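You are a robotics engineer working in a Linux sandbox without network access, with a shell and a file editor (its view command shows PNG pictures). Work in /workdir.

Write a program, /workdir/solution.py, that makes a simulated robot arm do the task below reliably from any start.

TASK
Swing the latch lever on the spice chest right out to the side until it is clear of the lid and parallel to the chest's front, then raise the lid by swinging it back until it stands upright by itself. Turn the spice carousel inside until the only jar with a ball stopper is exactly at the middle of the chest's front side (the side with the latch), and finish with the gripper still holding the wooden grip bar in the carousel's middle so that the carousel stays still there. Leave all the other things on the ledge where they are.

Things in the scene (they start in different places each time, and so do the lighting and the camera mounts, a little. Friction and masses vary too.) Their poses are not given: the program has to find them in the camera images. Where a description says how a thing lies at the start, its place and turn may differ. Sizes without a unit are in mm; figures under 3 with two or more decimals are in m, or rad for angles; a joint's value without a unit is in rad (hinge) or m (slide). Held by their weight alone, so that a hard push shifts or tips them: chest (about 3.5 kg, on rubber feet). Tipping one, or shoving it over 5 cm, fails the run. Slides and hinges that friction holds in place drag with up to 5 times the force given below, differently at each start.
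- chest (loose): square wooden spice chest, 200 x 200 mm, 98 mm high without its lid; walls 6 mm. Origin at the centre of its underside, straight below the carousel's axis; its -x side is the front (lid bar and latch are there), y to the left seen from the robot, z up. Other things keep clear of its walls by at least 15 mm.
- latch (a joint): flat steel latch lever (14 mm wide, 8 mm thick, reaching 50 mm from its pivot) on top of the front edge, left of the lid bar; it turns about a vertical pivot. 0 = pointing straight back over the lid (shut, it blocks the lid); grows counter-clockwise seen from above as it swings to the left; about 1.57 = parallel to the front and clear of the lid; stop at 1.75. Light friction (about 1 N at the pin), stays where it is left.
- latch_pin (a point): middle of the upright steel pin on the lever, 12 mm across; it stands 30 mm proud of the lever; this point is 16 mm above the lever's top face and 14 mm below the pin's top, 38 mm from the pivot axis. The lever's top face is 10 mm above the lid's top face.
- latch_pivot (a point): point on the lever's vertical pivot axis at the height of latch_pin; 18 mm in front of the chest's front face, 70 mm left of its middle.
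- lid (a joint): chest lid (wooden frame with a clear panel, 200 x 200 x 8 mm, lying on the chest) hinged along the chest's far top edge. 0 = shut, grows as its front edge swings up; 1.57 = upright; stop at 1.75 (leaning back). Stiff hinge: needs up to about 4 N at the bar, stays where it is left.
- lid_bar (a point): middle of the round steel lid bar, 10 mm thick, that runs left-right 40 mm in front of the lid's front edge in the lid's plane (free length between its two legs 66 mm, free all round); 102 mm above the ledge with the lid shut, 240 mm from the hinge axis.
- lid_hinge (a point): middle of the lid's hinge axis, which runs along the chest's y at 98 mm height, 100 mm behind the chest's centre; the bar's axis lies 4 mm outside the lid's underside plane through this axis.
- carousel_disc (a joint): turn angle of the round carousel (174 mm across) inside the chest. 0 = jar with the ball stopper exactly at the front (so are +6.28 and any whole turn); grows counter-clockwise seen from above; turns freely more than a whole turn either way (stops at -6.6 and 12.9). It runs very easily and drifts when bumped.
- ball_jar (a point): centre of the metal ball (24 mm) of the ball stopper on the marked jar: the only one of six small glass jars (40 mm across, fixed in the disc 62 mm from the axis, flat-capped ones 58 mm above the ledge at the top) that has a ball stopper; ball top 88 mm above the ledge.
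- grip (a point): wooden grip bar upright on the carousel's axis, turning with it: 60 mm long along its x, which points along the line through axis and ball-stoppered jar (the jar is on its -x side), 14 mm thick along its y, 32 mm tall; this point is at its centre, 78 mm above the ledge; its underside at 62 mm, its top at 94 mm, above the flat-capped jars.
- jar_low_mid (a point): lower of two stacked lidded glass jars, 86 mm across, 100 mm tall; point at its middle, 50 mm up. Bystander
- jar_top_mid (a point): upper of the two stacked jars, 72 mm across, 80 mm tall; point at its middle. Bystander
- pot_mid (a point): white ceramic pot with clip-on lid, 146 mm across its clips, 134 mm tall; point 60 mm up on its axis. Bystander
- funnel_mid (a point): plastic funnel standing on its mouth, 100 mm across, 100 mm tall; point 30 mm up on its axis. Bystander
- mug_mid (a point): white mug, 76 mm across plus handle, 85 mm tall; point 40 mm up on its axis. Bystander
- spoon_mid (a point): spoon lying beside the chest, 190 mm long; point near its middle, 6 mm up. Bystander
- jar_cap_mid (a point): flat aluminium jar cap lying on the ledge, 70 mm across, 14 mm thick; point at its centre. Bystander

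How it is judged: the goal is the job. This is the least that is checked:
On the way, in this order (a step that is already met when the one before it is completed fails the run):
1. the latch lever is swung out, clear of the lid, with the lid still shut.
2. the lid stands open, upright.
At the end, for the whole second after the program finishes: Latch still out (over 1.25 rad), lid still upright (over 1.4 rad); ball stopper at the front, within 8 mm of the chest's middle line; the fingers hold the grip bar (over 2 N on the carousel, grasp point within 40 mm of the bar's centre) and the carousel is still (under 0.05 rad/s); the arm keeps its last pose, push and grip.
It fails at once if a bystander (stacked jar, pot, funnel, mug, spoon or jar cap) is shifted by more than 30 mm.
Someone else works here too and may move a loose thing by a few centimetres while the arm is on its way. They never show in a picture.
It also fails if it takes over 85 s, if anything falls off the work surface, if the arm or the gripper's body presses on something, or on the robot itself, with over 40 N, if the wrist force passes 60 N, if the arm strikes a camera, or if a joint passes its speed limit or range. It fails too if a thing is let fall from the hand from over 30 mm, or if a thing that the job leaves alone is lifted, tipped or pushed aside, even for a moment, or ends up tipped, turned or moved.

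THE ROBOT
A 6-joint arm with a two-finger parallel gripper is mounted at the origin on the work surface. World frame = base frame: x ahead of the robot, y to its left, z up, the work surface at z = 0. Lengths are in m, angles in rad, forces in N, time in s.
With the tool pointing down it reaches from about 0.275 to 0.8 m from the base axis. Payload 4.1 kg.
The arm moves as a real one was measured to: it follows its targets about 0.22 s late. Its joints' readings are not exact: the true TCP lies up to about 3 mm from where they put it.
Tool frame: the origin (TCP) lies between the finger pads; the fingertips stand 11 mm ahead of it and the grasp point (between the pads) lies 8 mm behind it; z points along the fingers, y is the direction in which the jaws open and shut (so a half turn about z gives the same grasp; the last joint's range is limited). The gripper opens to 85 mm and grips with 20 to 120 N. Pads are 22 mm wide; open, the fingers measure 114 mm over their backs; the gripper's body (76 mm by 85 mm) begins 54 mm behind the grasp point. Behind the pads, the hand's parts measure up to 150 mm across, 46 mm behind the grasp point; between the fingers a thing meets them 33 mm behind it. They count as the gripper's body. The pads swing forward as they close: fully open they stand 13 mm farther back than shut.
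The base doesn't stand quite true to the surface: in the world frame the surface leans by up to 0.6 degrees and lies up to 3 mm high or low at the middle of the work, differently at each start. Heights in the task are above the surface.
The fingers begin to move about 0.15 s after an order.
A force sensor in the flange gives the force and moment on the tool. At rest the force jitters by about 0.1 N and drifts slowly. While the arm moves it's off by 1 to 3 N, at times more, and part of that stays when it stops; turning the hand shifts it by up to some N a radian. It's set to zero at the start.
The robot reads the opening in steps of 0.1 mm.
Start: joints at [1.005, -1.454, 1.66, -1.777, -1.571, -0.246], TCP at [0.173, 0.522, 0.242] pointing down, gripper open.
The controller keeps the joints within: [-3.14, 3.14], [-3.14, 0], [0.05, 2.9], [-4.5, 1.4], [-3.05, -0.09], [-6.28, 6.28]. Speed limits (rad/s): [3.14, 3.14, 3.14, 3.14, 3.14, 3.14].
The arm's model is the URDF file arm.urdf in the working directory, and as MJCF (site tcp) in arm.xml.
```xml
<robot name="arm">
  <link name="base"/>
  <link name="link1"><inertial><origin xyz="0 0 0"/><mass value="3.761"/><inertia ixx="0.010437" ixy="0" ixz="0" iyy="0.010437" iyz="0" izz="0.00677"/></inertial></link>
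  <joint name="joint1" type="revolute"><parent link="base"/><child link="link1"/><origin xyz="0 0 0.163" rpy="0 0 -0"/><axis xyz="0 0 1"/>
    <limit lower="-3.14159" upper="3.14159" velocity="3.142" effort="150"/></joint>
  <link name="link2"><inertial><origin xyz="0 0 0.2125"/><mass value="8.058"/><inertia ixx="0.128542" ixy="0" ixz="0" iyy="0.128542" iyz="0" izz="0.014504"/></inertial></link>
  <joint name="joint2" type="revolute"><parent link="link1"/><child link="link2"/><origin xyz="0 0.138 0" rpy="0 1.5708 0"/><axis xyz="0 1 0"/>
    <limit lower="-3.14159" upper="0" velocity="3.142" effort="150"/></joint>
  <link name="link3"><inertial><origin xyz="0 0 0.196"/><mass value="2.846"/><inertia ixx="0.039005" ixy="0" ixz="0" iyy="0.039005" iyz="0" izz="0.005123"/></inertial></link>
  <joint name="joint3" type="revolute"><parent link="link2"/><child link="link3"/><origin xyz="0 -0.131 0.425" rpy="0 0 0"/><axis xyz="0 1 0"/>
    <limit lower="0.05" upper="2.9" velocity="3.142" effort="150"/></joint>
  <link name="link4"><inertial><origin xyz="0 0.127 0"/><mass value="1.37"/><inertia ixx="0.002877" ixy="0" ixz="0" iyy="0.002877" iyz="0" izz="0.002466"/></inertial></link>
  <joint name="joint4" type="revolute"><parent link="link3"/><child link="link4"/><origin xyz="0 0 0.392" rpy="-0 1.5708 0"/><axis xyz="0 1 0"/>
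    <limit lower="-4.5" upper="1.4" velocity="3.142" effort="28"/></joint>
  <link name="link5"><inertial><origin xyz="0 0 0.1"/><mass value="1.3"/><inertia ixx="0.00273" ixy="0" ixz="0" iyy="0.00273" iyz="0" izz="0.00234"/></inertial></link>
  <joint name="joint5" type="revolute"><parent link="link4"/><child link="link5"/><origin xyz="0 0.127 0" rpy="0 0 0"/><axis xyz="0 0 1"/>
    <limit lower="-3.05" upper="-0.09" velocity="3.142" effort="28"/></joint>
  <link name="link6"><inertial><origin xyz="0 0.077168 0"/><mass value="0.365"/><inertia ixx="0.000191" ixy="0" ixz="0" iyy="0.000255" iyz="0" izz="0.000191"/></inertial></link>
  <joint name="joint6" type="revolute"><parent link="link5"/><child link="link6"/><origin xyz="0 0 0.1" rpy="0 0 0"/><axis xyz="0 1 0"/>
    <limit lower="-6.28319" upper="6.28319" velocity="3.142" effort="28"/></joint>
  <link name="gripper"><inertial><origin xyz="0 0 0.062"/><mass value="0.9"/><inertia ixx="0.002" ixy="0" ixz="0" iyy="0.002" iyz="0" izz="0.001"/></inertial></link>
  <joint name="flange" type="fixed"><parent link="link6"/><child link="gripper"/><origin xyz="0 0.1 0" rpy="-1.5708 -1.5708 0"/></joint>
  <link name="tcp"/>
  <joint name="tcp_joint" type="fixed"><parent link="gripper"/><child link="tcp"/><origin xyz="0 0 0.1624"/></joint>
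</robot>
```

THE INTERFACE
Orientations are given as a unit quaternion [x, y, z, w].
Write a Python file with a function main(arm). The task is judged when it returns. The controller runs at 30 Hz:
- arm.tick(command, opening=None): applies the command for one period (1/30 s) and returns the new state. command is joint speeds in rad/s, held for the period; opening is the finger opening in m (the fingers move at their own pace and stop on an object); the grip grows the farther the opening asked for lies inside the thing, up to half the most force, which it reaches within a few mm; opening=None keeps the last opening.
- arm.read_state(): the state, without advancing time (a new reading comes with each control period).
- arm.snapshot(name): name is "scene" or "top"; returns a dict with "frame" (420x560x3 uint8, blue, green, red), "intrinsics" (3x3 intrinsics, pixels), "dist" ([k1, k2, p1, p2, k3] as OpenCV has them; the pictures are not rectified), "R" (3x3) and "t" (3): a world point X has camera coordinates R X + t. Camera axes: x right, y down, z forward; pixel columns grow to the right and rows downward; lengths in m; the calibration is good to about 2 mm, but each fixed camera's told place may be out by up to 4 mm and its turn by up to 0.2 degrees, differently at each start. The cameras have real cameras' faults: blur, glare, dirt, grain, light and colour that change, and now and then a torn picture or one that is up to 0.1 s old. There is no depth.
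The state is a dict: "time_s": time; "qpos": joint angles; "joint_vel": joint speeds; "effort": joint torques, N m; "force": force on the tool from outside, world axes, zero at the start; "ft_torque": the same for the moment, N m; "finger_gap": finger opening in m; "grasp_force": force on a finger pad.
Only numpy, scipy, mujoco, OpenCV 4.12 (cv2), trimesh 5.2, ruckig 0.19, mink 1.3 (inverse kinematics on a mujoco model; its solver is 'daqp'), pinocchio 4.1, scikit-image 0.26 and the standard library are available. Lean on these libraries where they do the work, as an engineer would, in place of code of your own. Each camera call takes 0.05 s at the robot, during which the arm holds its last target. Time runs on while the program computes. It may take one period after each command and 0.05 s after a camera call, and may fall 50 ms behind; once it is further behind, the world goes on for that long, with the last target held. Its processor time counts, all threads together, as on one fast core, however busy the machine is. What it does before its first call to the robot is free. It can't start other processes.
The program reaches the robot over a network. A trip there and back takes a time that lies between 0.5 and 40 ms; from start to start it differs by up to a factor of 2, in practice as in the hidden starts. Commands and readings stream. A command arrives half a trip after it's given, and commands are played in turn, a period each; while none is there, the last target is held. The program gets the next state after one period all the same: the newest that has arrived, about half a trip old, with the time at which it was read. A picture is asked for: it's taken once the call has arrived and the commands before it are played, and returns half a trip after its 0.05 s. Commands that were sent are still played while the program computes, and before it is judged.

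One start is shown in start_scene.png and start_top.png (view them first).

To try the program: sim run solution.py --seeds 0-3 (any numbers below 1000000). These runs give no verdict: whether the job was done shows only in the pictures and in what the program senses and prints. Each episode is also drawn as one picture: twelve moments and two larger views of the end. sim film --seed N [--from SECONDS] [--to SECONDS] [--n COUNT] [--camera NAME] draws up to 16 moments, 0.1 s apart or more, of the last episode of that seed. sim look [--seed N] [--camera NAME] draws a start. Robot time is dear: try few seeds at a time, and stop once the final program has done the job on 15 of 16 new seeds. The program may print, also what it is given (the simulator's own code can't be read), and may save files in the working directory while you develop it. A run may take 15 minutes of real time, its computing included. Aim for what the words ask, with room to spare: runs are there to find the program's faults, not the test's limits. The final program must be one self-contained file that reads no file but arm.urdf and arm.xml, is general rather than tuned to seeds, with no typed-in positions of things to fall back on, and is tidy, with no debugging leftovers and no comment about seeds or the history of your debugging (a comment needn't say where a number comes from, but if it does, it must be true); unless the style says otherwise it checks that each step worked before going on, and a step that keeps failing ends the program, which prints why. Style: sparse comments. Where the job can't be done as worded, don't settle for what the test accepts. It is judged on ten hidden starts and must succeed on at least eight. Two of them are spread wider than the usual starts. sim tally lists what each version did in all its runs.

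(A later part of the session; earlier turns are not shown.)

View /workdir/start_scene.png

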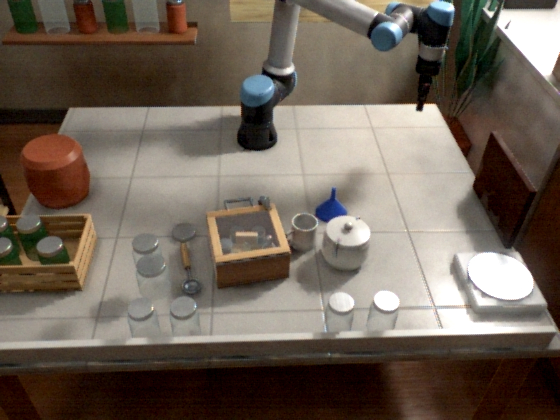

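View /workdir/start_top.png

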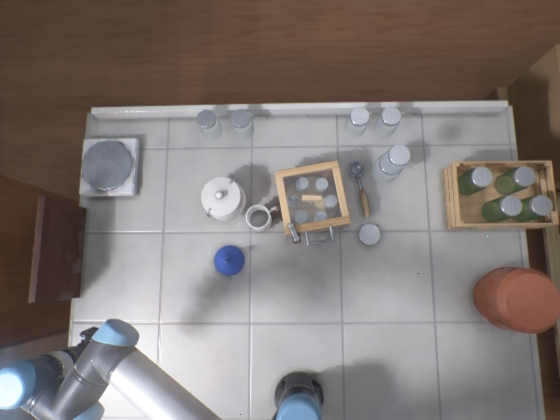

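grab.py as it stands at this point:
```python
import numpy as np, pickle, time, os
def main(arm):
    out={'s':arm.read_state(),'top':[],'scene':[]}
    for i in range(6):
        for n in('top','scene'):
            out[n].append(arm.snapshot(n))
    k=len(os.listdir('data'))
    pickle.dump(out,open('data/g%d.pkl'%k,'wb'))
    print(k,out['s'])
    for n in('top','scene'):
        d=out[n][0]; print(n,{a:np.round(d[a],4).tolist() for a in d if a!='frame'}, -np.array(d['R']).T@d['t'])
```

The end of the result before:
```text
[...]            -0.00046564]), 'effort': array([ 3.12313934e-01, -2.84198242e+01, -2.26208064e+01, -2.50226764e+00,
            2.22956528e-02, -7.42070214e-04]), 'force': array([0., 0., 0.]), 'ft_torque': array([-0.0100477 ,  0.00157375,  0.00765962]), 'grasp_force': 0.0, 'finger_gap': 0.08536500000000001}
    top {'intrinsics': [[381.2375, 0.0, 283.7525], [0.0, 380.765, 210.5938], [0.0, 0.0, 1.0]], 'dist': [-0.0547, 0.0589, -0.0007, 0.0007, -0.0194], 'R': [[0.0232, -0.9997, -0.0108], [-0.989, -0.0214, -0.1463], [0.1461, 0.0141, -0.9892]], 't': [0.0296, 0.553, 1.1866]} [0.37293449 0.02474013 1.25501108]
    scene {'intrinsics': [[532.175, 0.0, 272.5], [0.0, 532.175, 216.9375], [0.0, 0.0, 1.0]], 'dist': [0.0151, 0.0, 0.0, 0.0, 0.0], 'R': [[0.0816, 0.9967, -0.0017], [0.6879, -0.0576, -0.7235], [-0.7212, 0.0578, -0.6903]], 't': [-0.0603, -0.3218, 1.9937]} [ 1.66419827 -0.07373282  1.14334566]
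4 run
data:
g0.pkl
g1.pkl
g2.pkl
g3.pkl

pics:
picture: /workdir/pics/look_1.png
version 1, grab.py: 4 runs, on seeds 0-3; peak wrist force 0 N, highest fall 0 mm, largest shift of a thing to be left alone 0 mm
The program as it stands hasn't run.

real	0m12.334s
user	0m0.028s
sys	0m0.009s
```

```bash
cd /workdir; cat > v.py <<'E'
import numpy as np,pickle,cv2
rows=[]
for k in range(4):
    d=pickle.load(open(f'data/g{k}.pkl','rb'))
    r=[]
    for n in('top','scene'):
        s=d[n][0]
        p,_=cv2.projectPoints(np.array([[.56,0,.08]]),cv2.Rodrigues(np.array(s['R']))[0],np.array(s['t']),np.array(s['intrinsics']),np.array(s['dist']))
        u,v=p.ravel().astype(int)
        for f in (s['frame'],np.mean([x['frame'] for x in d[n]],0).astype(np.uint8)):
            r.append(cv2.resize(f[v-70:v+70,u-80:u+80],None,fx=3,fy=3,interpolation=cv2.INTER_CUBIC))
    rows.append(np.hstack(r))
cv2.imwrite('o.png',np.vstack(rows))
E
python3 v.py
```

View /workdir/o.png

View /workdir/pics/look_1.png

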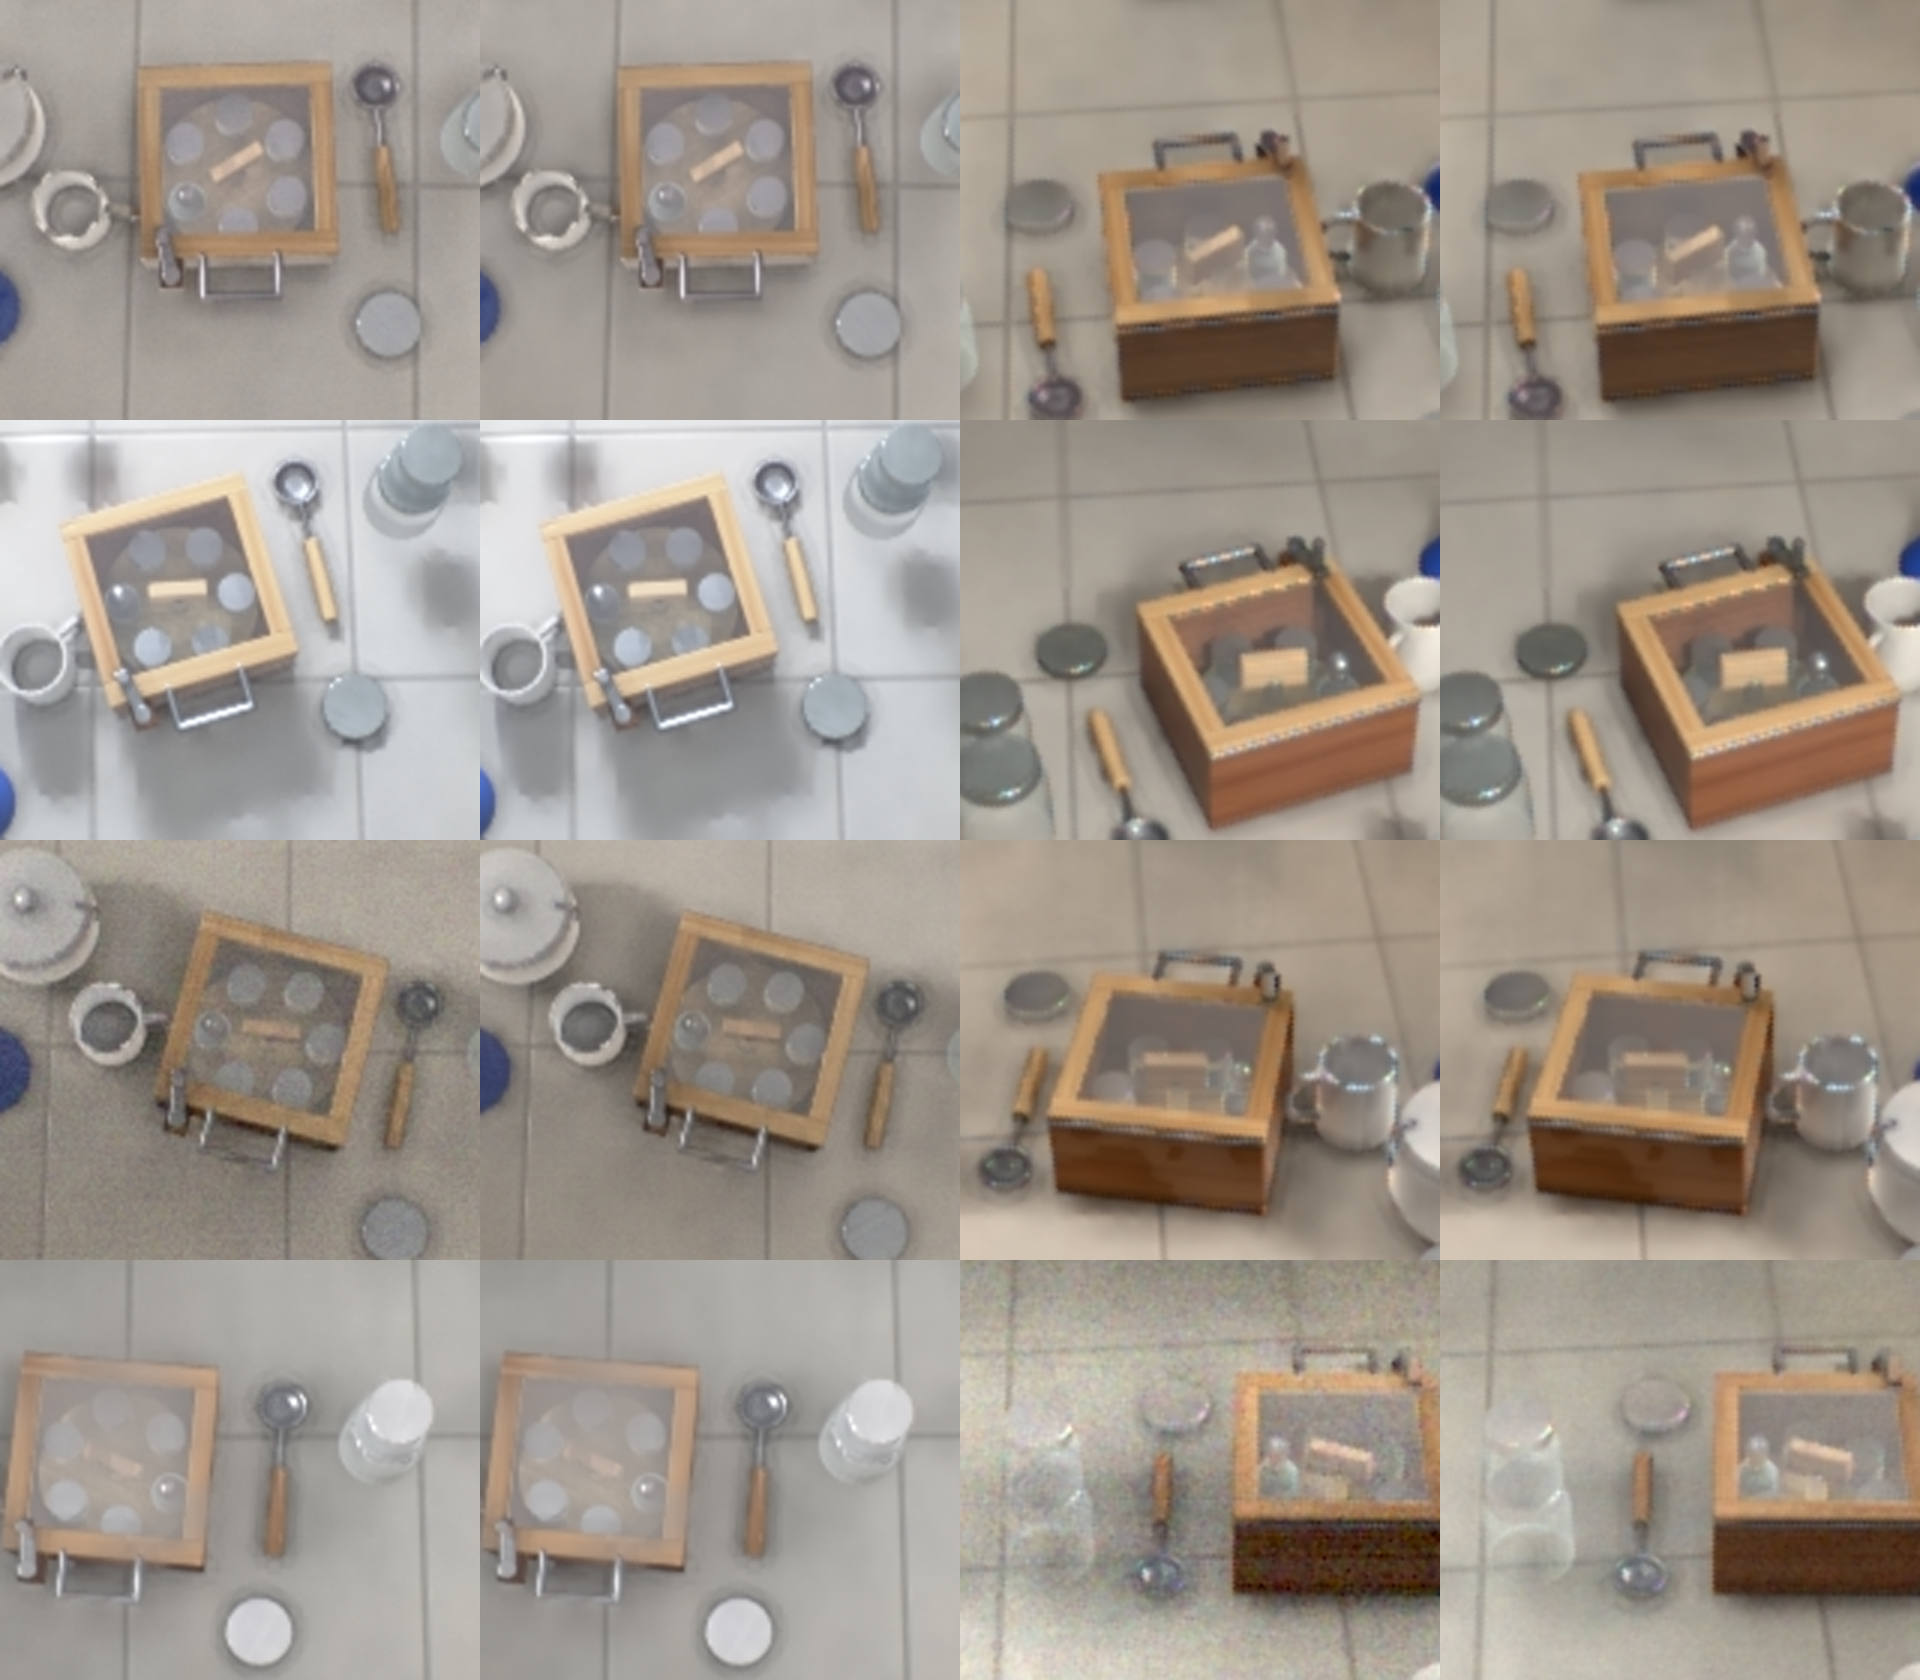

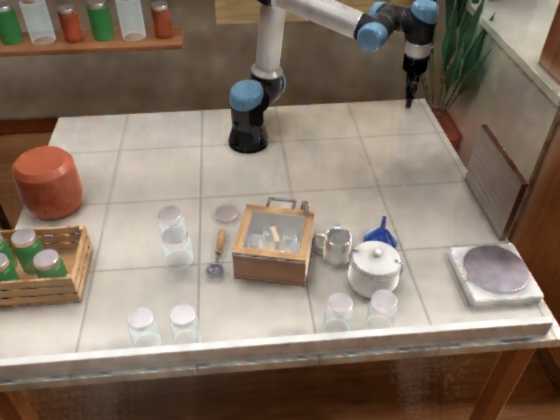

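```bash
cd /workdir; cat > grab.py <<'E'
import numpy as np, pickle, time, os
def main(arm):
    out={'s':arm.read_state(),'top':[],'scene':[]}
    for i in range(3):
        for n in('top','scene'):
            out[n].append(arm.snapshot(n))
    k='%d'%(out['top'][0]['t'][0]*1e6%100000)
    pickle.dump(out,open('data/g%s.pkl'%k,'wb'))
    print(k)
E
sim run grab.py --seeds 4-15 | grep -v -e peaks -e printed | paste - -
cat > v.py <<'E'
import numpy as np,pickle,cv2,glob
def rect(s,f,z):
    xs=np.arange(.85,.25,-.002);ys=np.arange(.35,-.35,-.002)
    X,Y=np.meshgrid(xs,ys,indexing='ij')
    P=np.stack([X,Y,X*0+z],-1).reshape(-1,3)
    p,_=cv2.projectPoints(P,cv2.Rodrigues(np.array(s['R']))[0],np.array(s['t']),np.array(s['intrinsics']),np.array(s['dist']))
    p=p.reshape(X.shape+(2,)).astype(np.float32)
    return cv2.remap(f,p,None,cv2.INTER_CUBIC)
for n in('top','scene'):
    r=[]
    for g in sorted(glob.glob('data/g*.pkl')):
        d=pickle.load(open(g,'rb'))
        im=rect(d[n][0],np.median([x['frame'] for x in d[n]],0).astype(np.uint8),.106)
        cv2.putText(im,g[5:-4],(5,20),0,.6,(0,0,255));r.append(im)
    cv2.imwrite(f'o_{n}.png',np.vstack([np.hstack(r[i:i+4]) for i in range(0,16,4)]))
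E
python3 v.py
```

View /workdir/o_top.png

View /workdir/o_scene.png

```text
seed 4: ran (1.72 s)	    26656
seed 5: ran (1.8 s)	    24520
seed 6: ran (1.75 s)	    5791
seed 7: ran (1.78 s)	    23515
seed 8: ran (1.72 s)	    92697
seed 9: ran (1.78 s)	    35565
seed 10: ran (1.77 s)	    95860
seed 11: ran (1.72 s)	    40852
seed 12: ran (1.76 s)	    12339
seed 13: ran (1.72 s)	    31766
seed 14: ran (1.72 s)	    4376
seed 15: ran (1.75 s)	    30982
12 run
```

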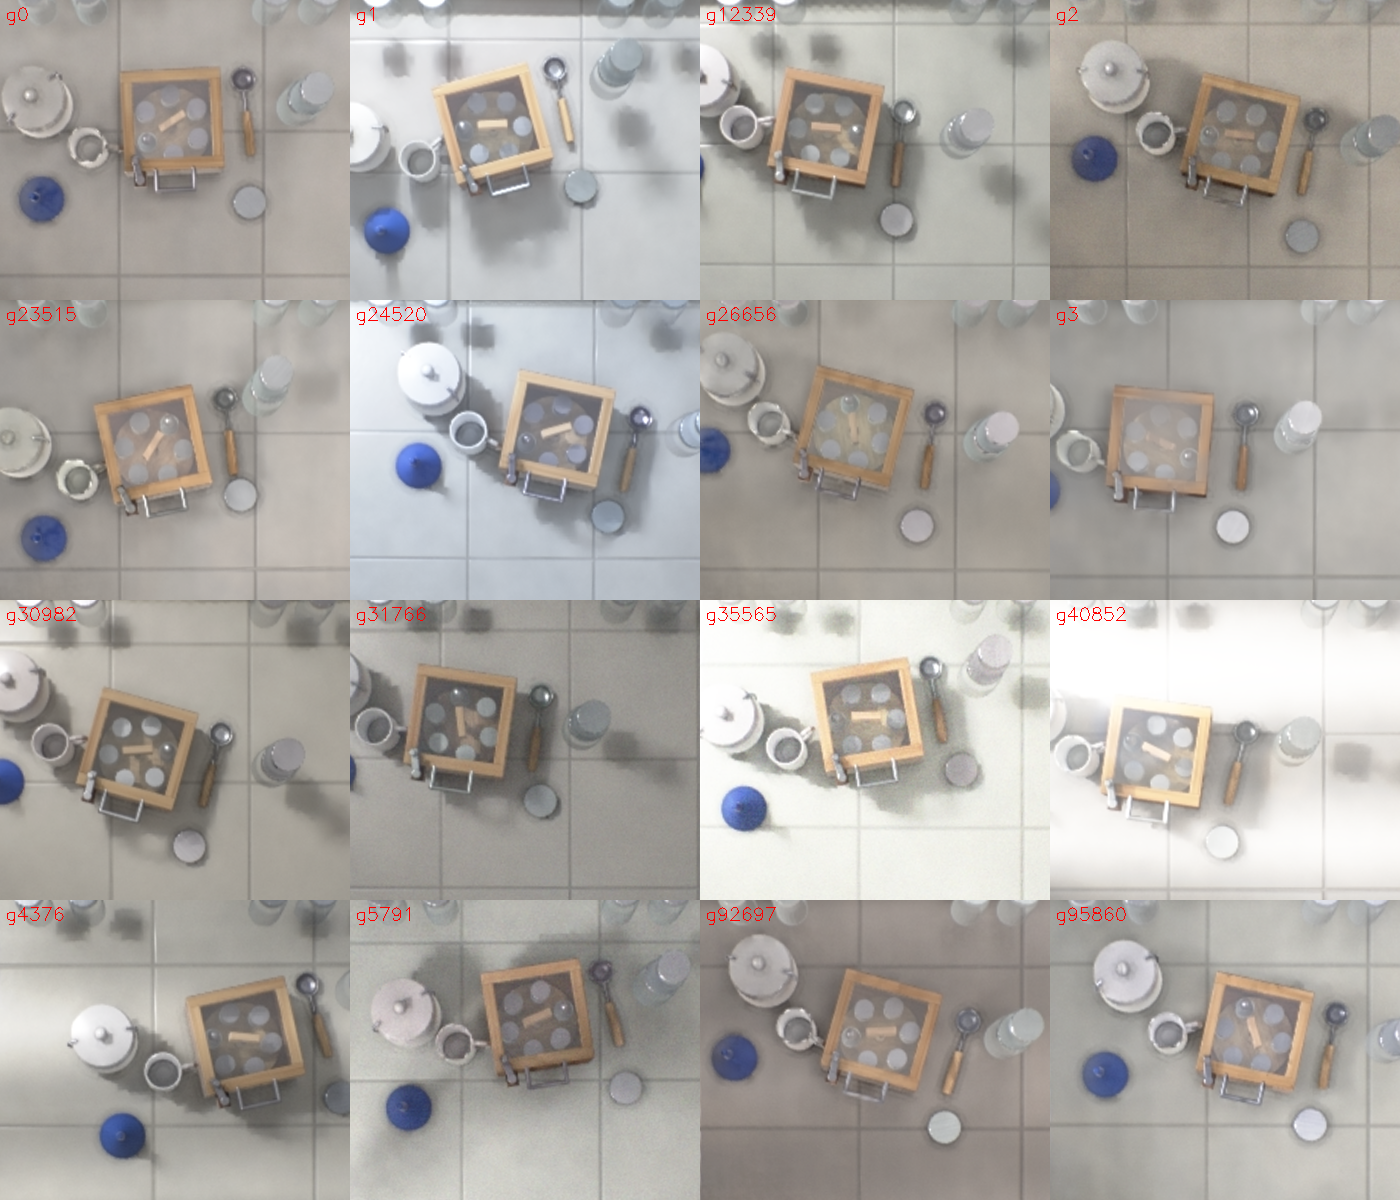

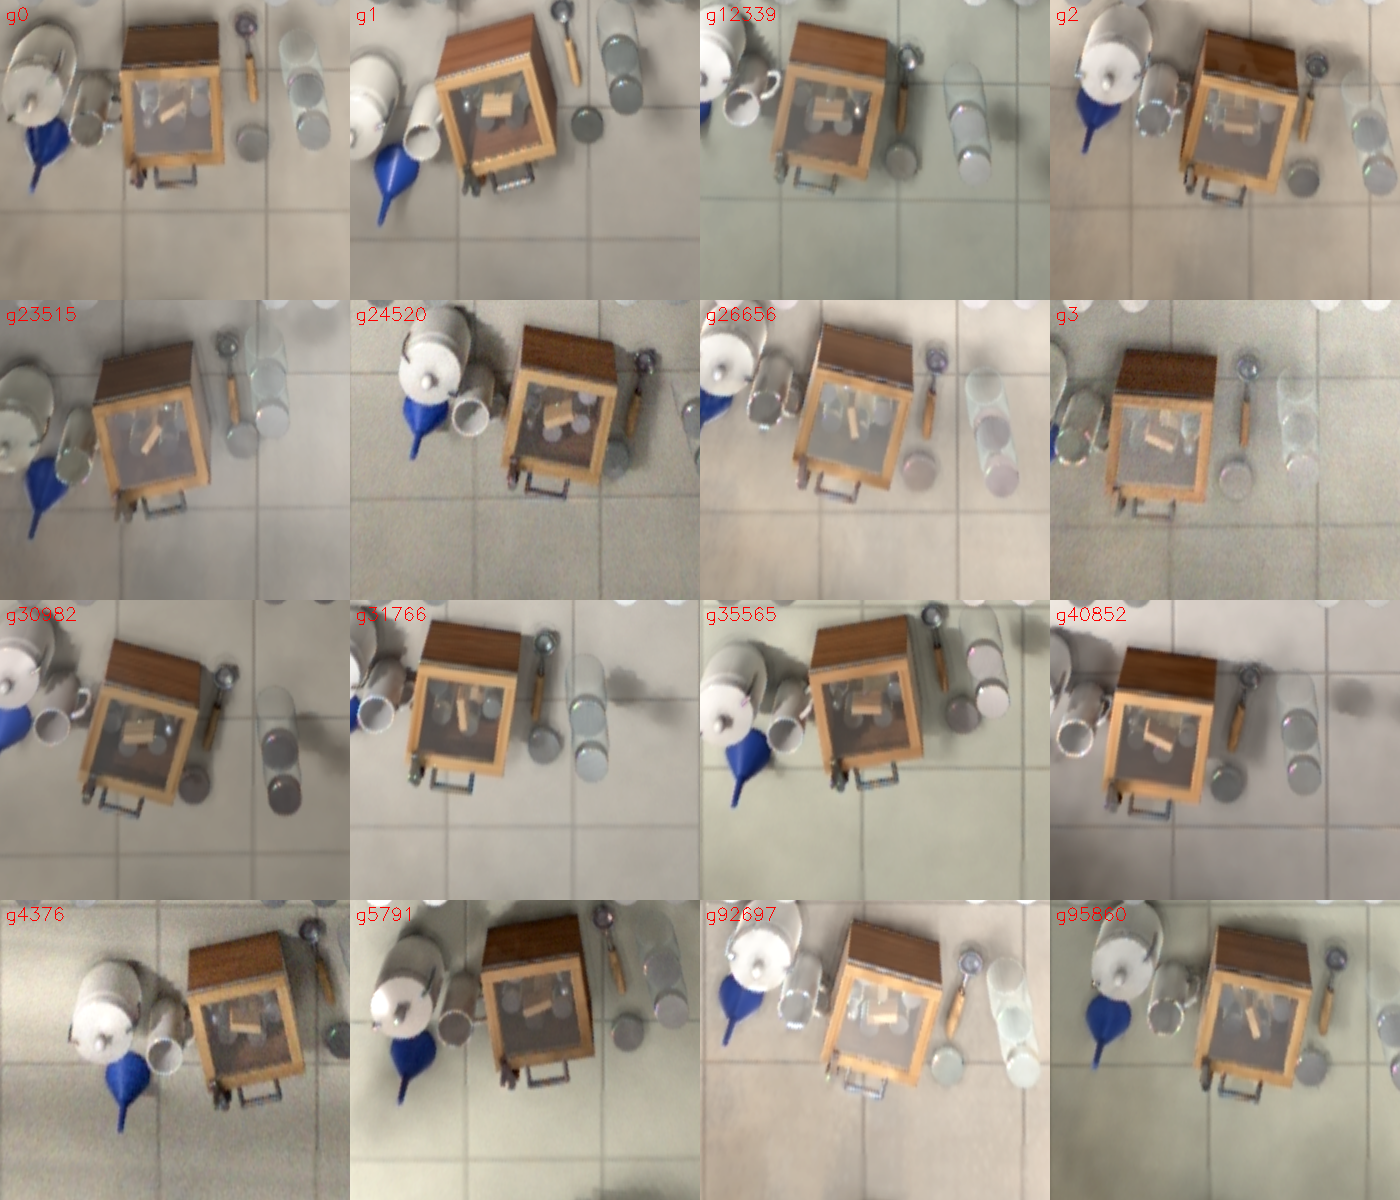

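```bash
cd /workdir; cat > per.py <<'E'
import numpy as np, cv2
from scipy.ndimage import map_coordinates
from scipy.optimize import least_squares
HALF=.1; LID_TOP=.106; FRAME=.022
def rot_z(a):
    c,s=np.cos(a),np.sin(a)
    return np.array([[c,-s,0],[s,c,0],[0,0,1.]])
def to_world(pose,p):
    return np.asarray(p,float)@rot_z(pose[2]).T+[pose[0],pose[1],0]
class View:
    def __init__(s,shots):
        d=shots[0]
        s.K,s.dist,s.R,s.t=(np.array(d[k],float) for k in('intrinsics','dist','R','t'))
        s.eye=-s.R.T@s.t
        s.bgr=np.median([x['frame'] for x in shots],0).astype(np.float32)
        ledge=s.sample(s.bgr,grid(np.arange(.25,.8,.02),np.arange(-.4,.4,.02),0)).reshape(-1,3)
        s.bgr/=np.median(ledge,0)
        s.grey=s.bgr.mean(2)
        s.wood=s.bgr[...,2]-s.bgr[...,0]
    def project(s,P):
        c=P@s.R.T+s.t
        x,y=c[...,0]/c[...,2],c[...,1]/c[...,2]
        k1,k2,p1,p2,k3=s.dist; r=x*x+y*y
        g=1+r*(k1+r*(k2+r*k3))
        u=x*g+2*p1*x*y+p2*(r+2*x*x); v=y*g+p1*(r+2*y*y)+2*p2*x*y
        return np.stack([s.K[0,0]*u+s.K[0,2],s.K[1,1]*v+s.K[1,2]],-1)
    def sample(s,img,P):
        return cv2.remap(img,s.project(P).astype(np.float32),None,cv2.INTER_CUBIC,borderMode=cv2.BORDER_REPLICATE)
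def grid(xs,ys,z):
    X,Y=np.meshgrid(xs,ys,indexing='ij')
    return np.stack([X,Y,np.full_like(X,z)],-1)
def coarse(views):
    st=.004
    xs,ys=np.arange(.2,.98,st),np.arange(-.5,.5,st)
    ims=[np.clip(v.sample(v.wood,grid(xs,ys,LID_TOP)),0,.5) for v in views]
    r=np.arange(-40,41)*st; best=(-9,)
    for yaw in np.arange(-.76,.77,.04):
        d=np.abs(grid(r,r,0)@rot_z(yaw))[...,:2].max(-1)
        t=np.clip((FRAME/2-abs(d-HALF+FRAME/2))/st+.5,0,1).astype(np.float32)
        m=sum(cv2.matchTemplate(im,t,cv2.TM_CCOEFF_NORMED) for im in ims)/len(ims)
        i,j=np.unravel_index(m.argmax(),m.shape)
        if m[i,j]>best[0]: best=(m[i,j],xs[i+40],ys[j+40],yaw)
    return np.array(best[1:]),best[0]
def edge_offsets(v,img,P,N,reach):
    o=np.arange(-reach,reach+1e-6,.0005)
    prof=v.sample(img,P[:,None]+o[None,:,None]*N[:,None])
    prof=cv2.GaussianBlur(prof,(0,0),sigmaX=2,sigmaY=1)
    return o,prof
E
cat > t1.py <<'E'
from per import *
import pickle,glob,time
out={0:[],1:[]};pr={}
for g in sorted(glob.glob('data/g*.pkl')):
    d=pickle.load(open(g,'rb'));t=time.process_time()
    vs=[View(d[n][:3]) for n in('top','scene')]
    p,sc=coarse(vs)
    print(g,p.round(3),round(sc,2),round(time.process_time()-t,2),[(coarse([v])[0]-p).round(3) for v in vs])
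    r=np.arange(.16,-.16,-.001)
    for k,v in enumerate(vs):
        out[k].append(np.clip(v.sample(v.wood,to_world(p,grid(r,r,LID_TOP)))*300+60,0,255).astype(np.uint8))
cv2.imwrite('o.png',np.vstack([np.hstack([out[k][j] for j in range(i,i+3) for k in(0,1)]) for i in range(0,15,3)]))
E
python3 t1.py
```

View /workdir/o.png

```text
data/g0.pkl [0.616 0.008 0.04 ] 0.84 0.13 [array([-0.004,  0.   ,  0.   ]), array([0., 0., 0.])]
data/g1.pkl [0.608 0.064 0.24 ] 0.68 0.13 [array([-0.004,  0.004,  0.04 ]), array([ 0.008, -0.004,  0.   ])]
data/g12339.pkl [ 0.6  0.1 -0.2] 0.69 0.12 [array([0., 0., 0.]), array([ 0.008, -0.004,  0.   ])]
data/g2.pkl [ 0.584 -0.028 -0.24 ] 0.78 0.13 [array([0., 0., 0.]), array([0.   , 0.004, 0.   ])]
data/g23515.pkl [0.564 0.048 0.2  ] 0.87 0.13 [array([ 0.   , -0.004,  0.   ]), array([-0.004,  0.   ,  0.   ])]
data/g24520.pkl [ 0.596 -0.064 -0.2  ] 0.78 0.13 [array([0., 0., 0.]), array([ 0.004, -0.004,  0.   ])]
data/g26656.pkl [ 0.596  0.044 -0.24 ] 0.82 0.12 [array([0.004, 0.   , 0.   ]), array([-0.004,  0.004,  0.   ])]
data/g3.pkl [ 0.564  0.132 -0.08 ] 0.69 0.11 [array([0.008, 0.   , 0.   ]), array([-0.012,  0.   ,  0.   ])]
data/g30982.pkl [ 0.556  0.076 -0.28 ] 0.75 0.1 [array([-0.004,  0.   ,  0.   ]), array([0.004, 0.   , 0.   ])]
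data/g31766.pkl [ 0.608  0.132 -0.16 ] 0.81 0.11 [array([0.004, 0.   , 0.   ]), array([ 0.   , -0.004,  0.04 ])]
data/g35565.pkl [0.62 0.02 0.16] 0.77 0.11 [array([ 0.004, -0.004,  0.   ]), array([0., 0., 0.])]
data/g40852.pkl [ 0.552  0.136 -0.16 ] 0.71 0.11 [array([-0.004,  0.004,  0.   ]), array([0.004, 0.   , 0.04 ])]
data/g4376.pkl [ 0.58 -0.14  0.2 ] 0.76 0.11 [array([0., 0., 0.]), array([0.004, 0.   , 0.   ])]
data/g5791.pkl [ 0.62  -0.024  0.16 ] 0.78 0.11 [array([0., 0., 0.]), array([0.004, 0.   , 0.   ])]
data/g92697.pkl [ 0.596 -0.012 -0.28 ] 0.79 0.11 [array([-0.004,  0.   ,  0.   ]), array([0.004, 0.   , 0.   ])]
data/g95860.pkl [ 0.592 -0.056 -0.2  ] 0.83 0.12 [array([-0.004, -0.004,  0.   ]), array([0., 0., 0.])]
```

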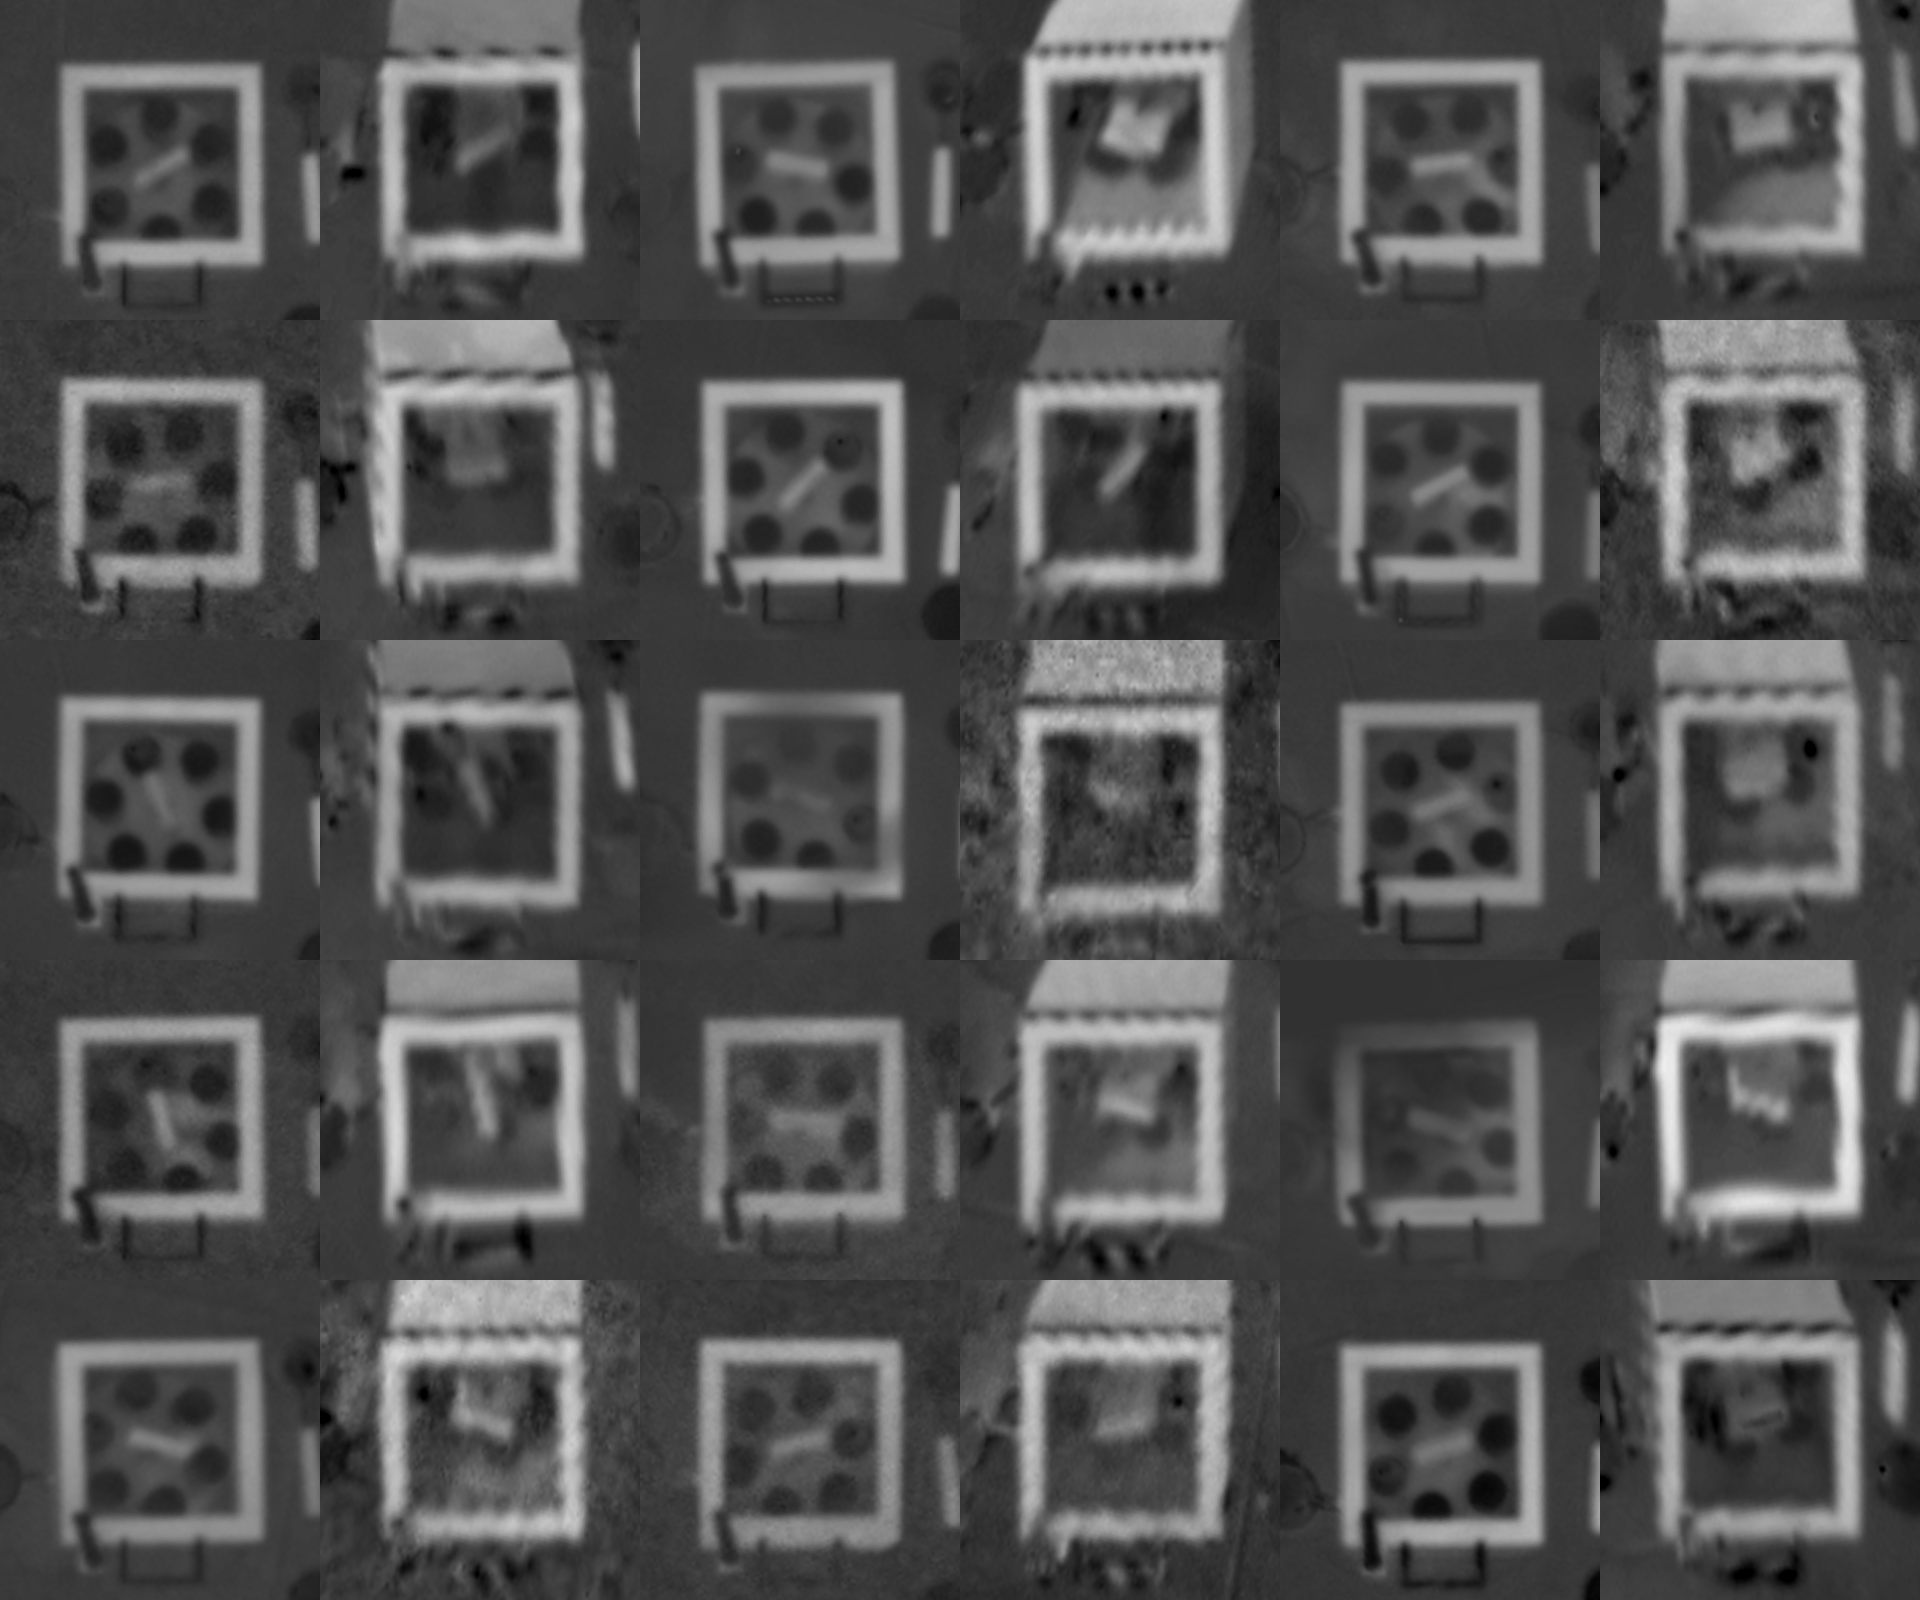

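```bash
cd /workdir; cat >> per.py <<'E'
def refine(v,pose,verbose=False):
    pose=np.array(pose,float)
    along=np.arange(-.06,.0601,.004)
    for reach in(.012,.007,.007):
        eye=(v.eye-[pose[0],pose[1],0])@rot_z(pose[2])
        rows=[];offs=[];ids=[]
        for k in range(4):
            n,t=rot_z(k*np.pi/2)[:,:2].T
            for d,sg in((HALF,1),(HALF-FRAME,-1)):
                if sg*(eye@n-d)>.03: continue
                P=n*d+along[:,None]*t+[0,0,LID_TOP]
                o,prof=edge_offsets(v,v.wood,to_world(pose,P),np.tile(rot_z(pose[2])@n,(len(P),1)),reach+.003)
                g=np.clip(-sg*np.gradient(prof,axis=1),0,None)
                w=np.clip(g-.5*g.max(1,keepdims=True),0,None)+1e-9
                offs.append(w@o/w.sum(1)); rows.append(np.c_[np.tile(n[:2],(len(P),1)),-along]);ids.append((k,sg))
        A,b=np.vstack(rows),np.concatenate(offs)
        s=least_squares(lambda x:A@x-b,np.zeros(3),loss='soft_l1',f_scale=.001).x
        pose+=np.r_[rot_z(pose[2])[:2,:2]@s[:2],s[2]]
    if verbose: print('   ',[(i,round(1e3*float(np.median(o)),1)) for i,o in zip(ids,offs)],np.mean(abs(A@s-b)<.002).round(2))
    return pose
E
cat > t1.py <<'E'
from per import *
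import pickle,glob,time
out={0:[],1:[]};pr={}
for g in sorted(glob.glob('data/g*.pkl')):
    d=pickle.load(open(g,'rb'));t=time.process_time()
    vs=[View(d[n][:3]) for n in('top','scene')]
    p,sc=coarse(vs)
    ps=[refine(v,p,1) for v in vs]
    print(g,ps[0].round(4),((ps[1]-ps[0])*1e3).round(1))
    for k,v in enumerate(vs):
        out[k].append(np.clip(v.sample(v.bgr,to_world(ps[k],grid(np.arange(-.04,-.18,-.0005),np.arange(.13,-.01,-.0005),.116)))*150,0,255).astype(np.uint8))
cv2.imwrite('o.png',np.vstack([np.hstack([out[k][j] for j in range(i,i+3) for k in(0,1)]) for i in range(0,15,3)]))
E
python3 t1.py
```

View /workdir/o.png

```text
    [((0, 1), -0.8), ((1, 1), -0.5), ((2, -1), -0.8), ((3, 1), -0.2)] 1.0
    [((0, -1), -1.1), ((1, 1), -0.1), ((2, 1), -1.4), ((3, -1), 0.1)] 0.94
data/g0.pkl [0.6127 0.0066 0.0494] [3.2 0.4 5. ]
    [((0, 1), -2.5), ((1, 1), 0.0), ((2, -1), -2.2), ((3, 1), -0.2)] 0.64
    [((0, -1), 0.5), ((1, 1), -0.2), ((2, 1), 0.3), ((3, -1), -0.3)] 0.97
data/g1.pkl [0.6065 0.0669 0.265 ] [ 6.6 -6.5 10.6]
    [((0, 1), -1.3), ((1, 1), -0.0), ((2, -1), -1.3), ((3, 1), 0.6), ((3, -1), -0.2)] 0.98
    [((0, -1), -1.5), ((1, 1), 0.2), ((1, -1), -0.8), ((2, 1), -1.6), ((3, 1), -0.1)] 0.83
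data/g12339.pkl [ 0.6005  0.0991 -0.198 ] [ 5.5 -2.3  3.4]
    [((0, 1), -1.0), ((1, 1), 0.4), ((2, -1), -1.0), ((3, 1), 0.3)] 1.0
    [((0, -1), -0.8), ((1, -1), -0.4), ((2, 1), -0.7), ((3, 1), -0.4)] 1.0
data/g2.pkl [ 0.5853 -0.0299 -0.2467] [-2.8  3.5  0.3]
    [((0, 1), -0.8), ((1, 1), 0.3), ((2, -1), -0.9), ((3, 1), 0.3)] 1.0
    [((0, -1), -0.3), ((1, 1), 0.2), ((2, 1), -0.3), ((3, -1), 0.3)] 0.98
data/g23515.pkl [0.5645 0.0452 0.2083] [-5.8  3.2 -3. ]
    [((0, 1), -1.6), ((1, 1), -0.0), ((2, -1), -1.6), ((3, 1), 0.0)] 0.98
    [((0, -1), 0.2), ((1, -1), -0.4), ((2, 1), 0.3), ((3, 1), -0.1)] 0.87
data/g24520.pkl [ 0.5954 -0.0645 -0.2053] [ 1.6 -3.4  6.6]
    [((0, 1), -1.3), ((1, 1), -0.3), ((2, -1), -1.3), ((3, 1), -0.2), ((3, -1), 0.0)] 1.0
    [((0, -1), 0.6), ((1, -1), 0.6), ((2, 1), 0.8), ((3, 1), 0.5)] 0.91
data/g26656.pkl [ 0.5996  0.0446 -0.2564] [-6.1  1.2  4.1]
    [((0, 1), -0.6), ((1, 1), 0.8), ((2, -1), -0.5), ((3, -1), 0.7)] 1.0
    [((0, -1), 1.0), ((1, 1), 1.4), ((2, 1), 1.9), ((3, 1), 0.8), ((3, -1), -0.2)] 0.81
data/g3.pkl [ 0.5724  0.132  -0.0901] [-20.    0.6  -1.1]
    [((0, 1), -1.2), ((1, 1), -0.4), ((2, -1), -1.1), ((3, 1), 0.6), ((3, -1), -1.0)] 0.97
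    [((0, -1), -0.3), ((1, 1), 0.3), ((1, -1), -0.5), ((2, 1), -0.9), ((3, 1), -0.3)] 0.91
data/g30982.pkl [ 0.5549  0.076  -0.2794] [ 4.6 -0.5 10.3]
    [((0, 1), -1.2), ((1, 1), -0.3), ((2, -1), -1.2), ((3, -1), -0.0)] 0.98
    [((0, -1), 0.3), ((1, 1), -0.7), ((2, 1), 0.2), ((3, 1), -0.1)] 0.91
data/g31766.pkl [ 0.6112  0.1312 -0.1494] [-2.9 -2.  26. ]
    [((0, 1), -1.9), ((1, 1), -0.2), ((1, -1), -0.1), ((2, -1), -1.8), ((3, 1), 0.1)] 0.84
    [((0, -1), -0.2), ((1, 1), -0.4), ((2, 1), -0.1), ((3, -1), -0.5)] 0.96
data/g35565.pkl [0.624  0.0168 0.1632] [-5.3  2.5  4.2]
    [((0, 1), -1.4), ((1, 1), 0.6), ((2, -1), -1.3), ((3, -1), 0.6)] 0.98
    [((0, -1), -0.8), ((1, 1), 0.1), ((2, 1), -0.8), ((3, 1), 0.1)] 0.9
data/g40852.pkl [ 0.5516  0.1405 -0.1313] [ 3.2 -4.2  8.5]
    [((0, 1), -1.2), ((1, -1), 0.4), ((2, -1), -1.1), ((3, 1), 0.2)] 1.0
    [((0, -1), -0.5), ((1, 1), -0.1), ((2, 1), -0.9), ((3, -1), -0.2)] 0.9
data/g4376.pkl [ 0.5805 -0.1417  0.2178] [0.9 0.5 9.7]
    [((0, 1), -0.7), ((1, 1), 1.2), ((1, -1), -0.4), ((2, -1), -0.9), ((3, 1), 0.5)] 0.99
    [((0, -1), -0.0), ((1, 1), 0.0), ((2, 1), -0.1), ((3, -1), 0.4)] 0.96
data/g5791.pkl [ 0.6211 -0.0241  0.1561] [ 1.2  0.  -5.5]
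    [((0, 1), -1.1), ((1, 1), 0.4), ((2, -1), -1.3), ((3, 1), 0.3)] 0.95
    [((0, -1), -0.1), ((1, -1), 0.0), ((2, 1), -0.1), ((3, 1), 0.0)] 0.98
data/g92697.pkl [ 0.5929 -0.0125 -0.2721] [ 6.7  0.6 -3.7]
    [((0, 1), -1.2), ((1, 1), 0.2), ((2, -1), -1.2), ((3, 1), 0.2)] 1.0
    [((0, -1), 1.0), ((1, -1), -0.3), ((2, 1), 0.8), ((3, 1), -0.2)] 0.97
data/g95860.pkl [ 0.5901 -0.0595 -0.2158] [2.8 4.  9.8]
```

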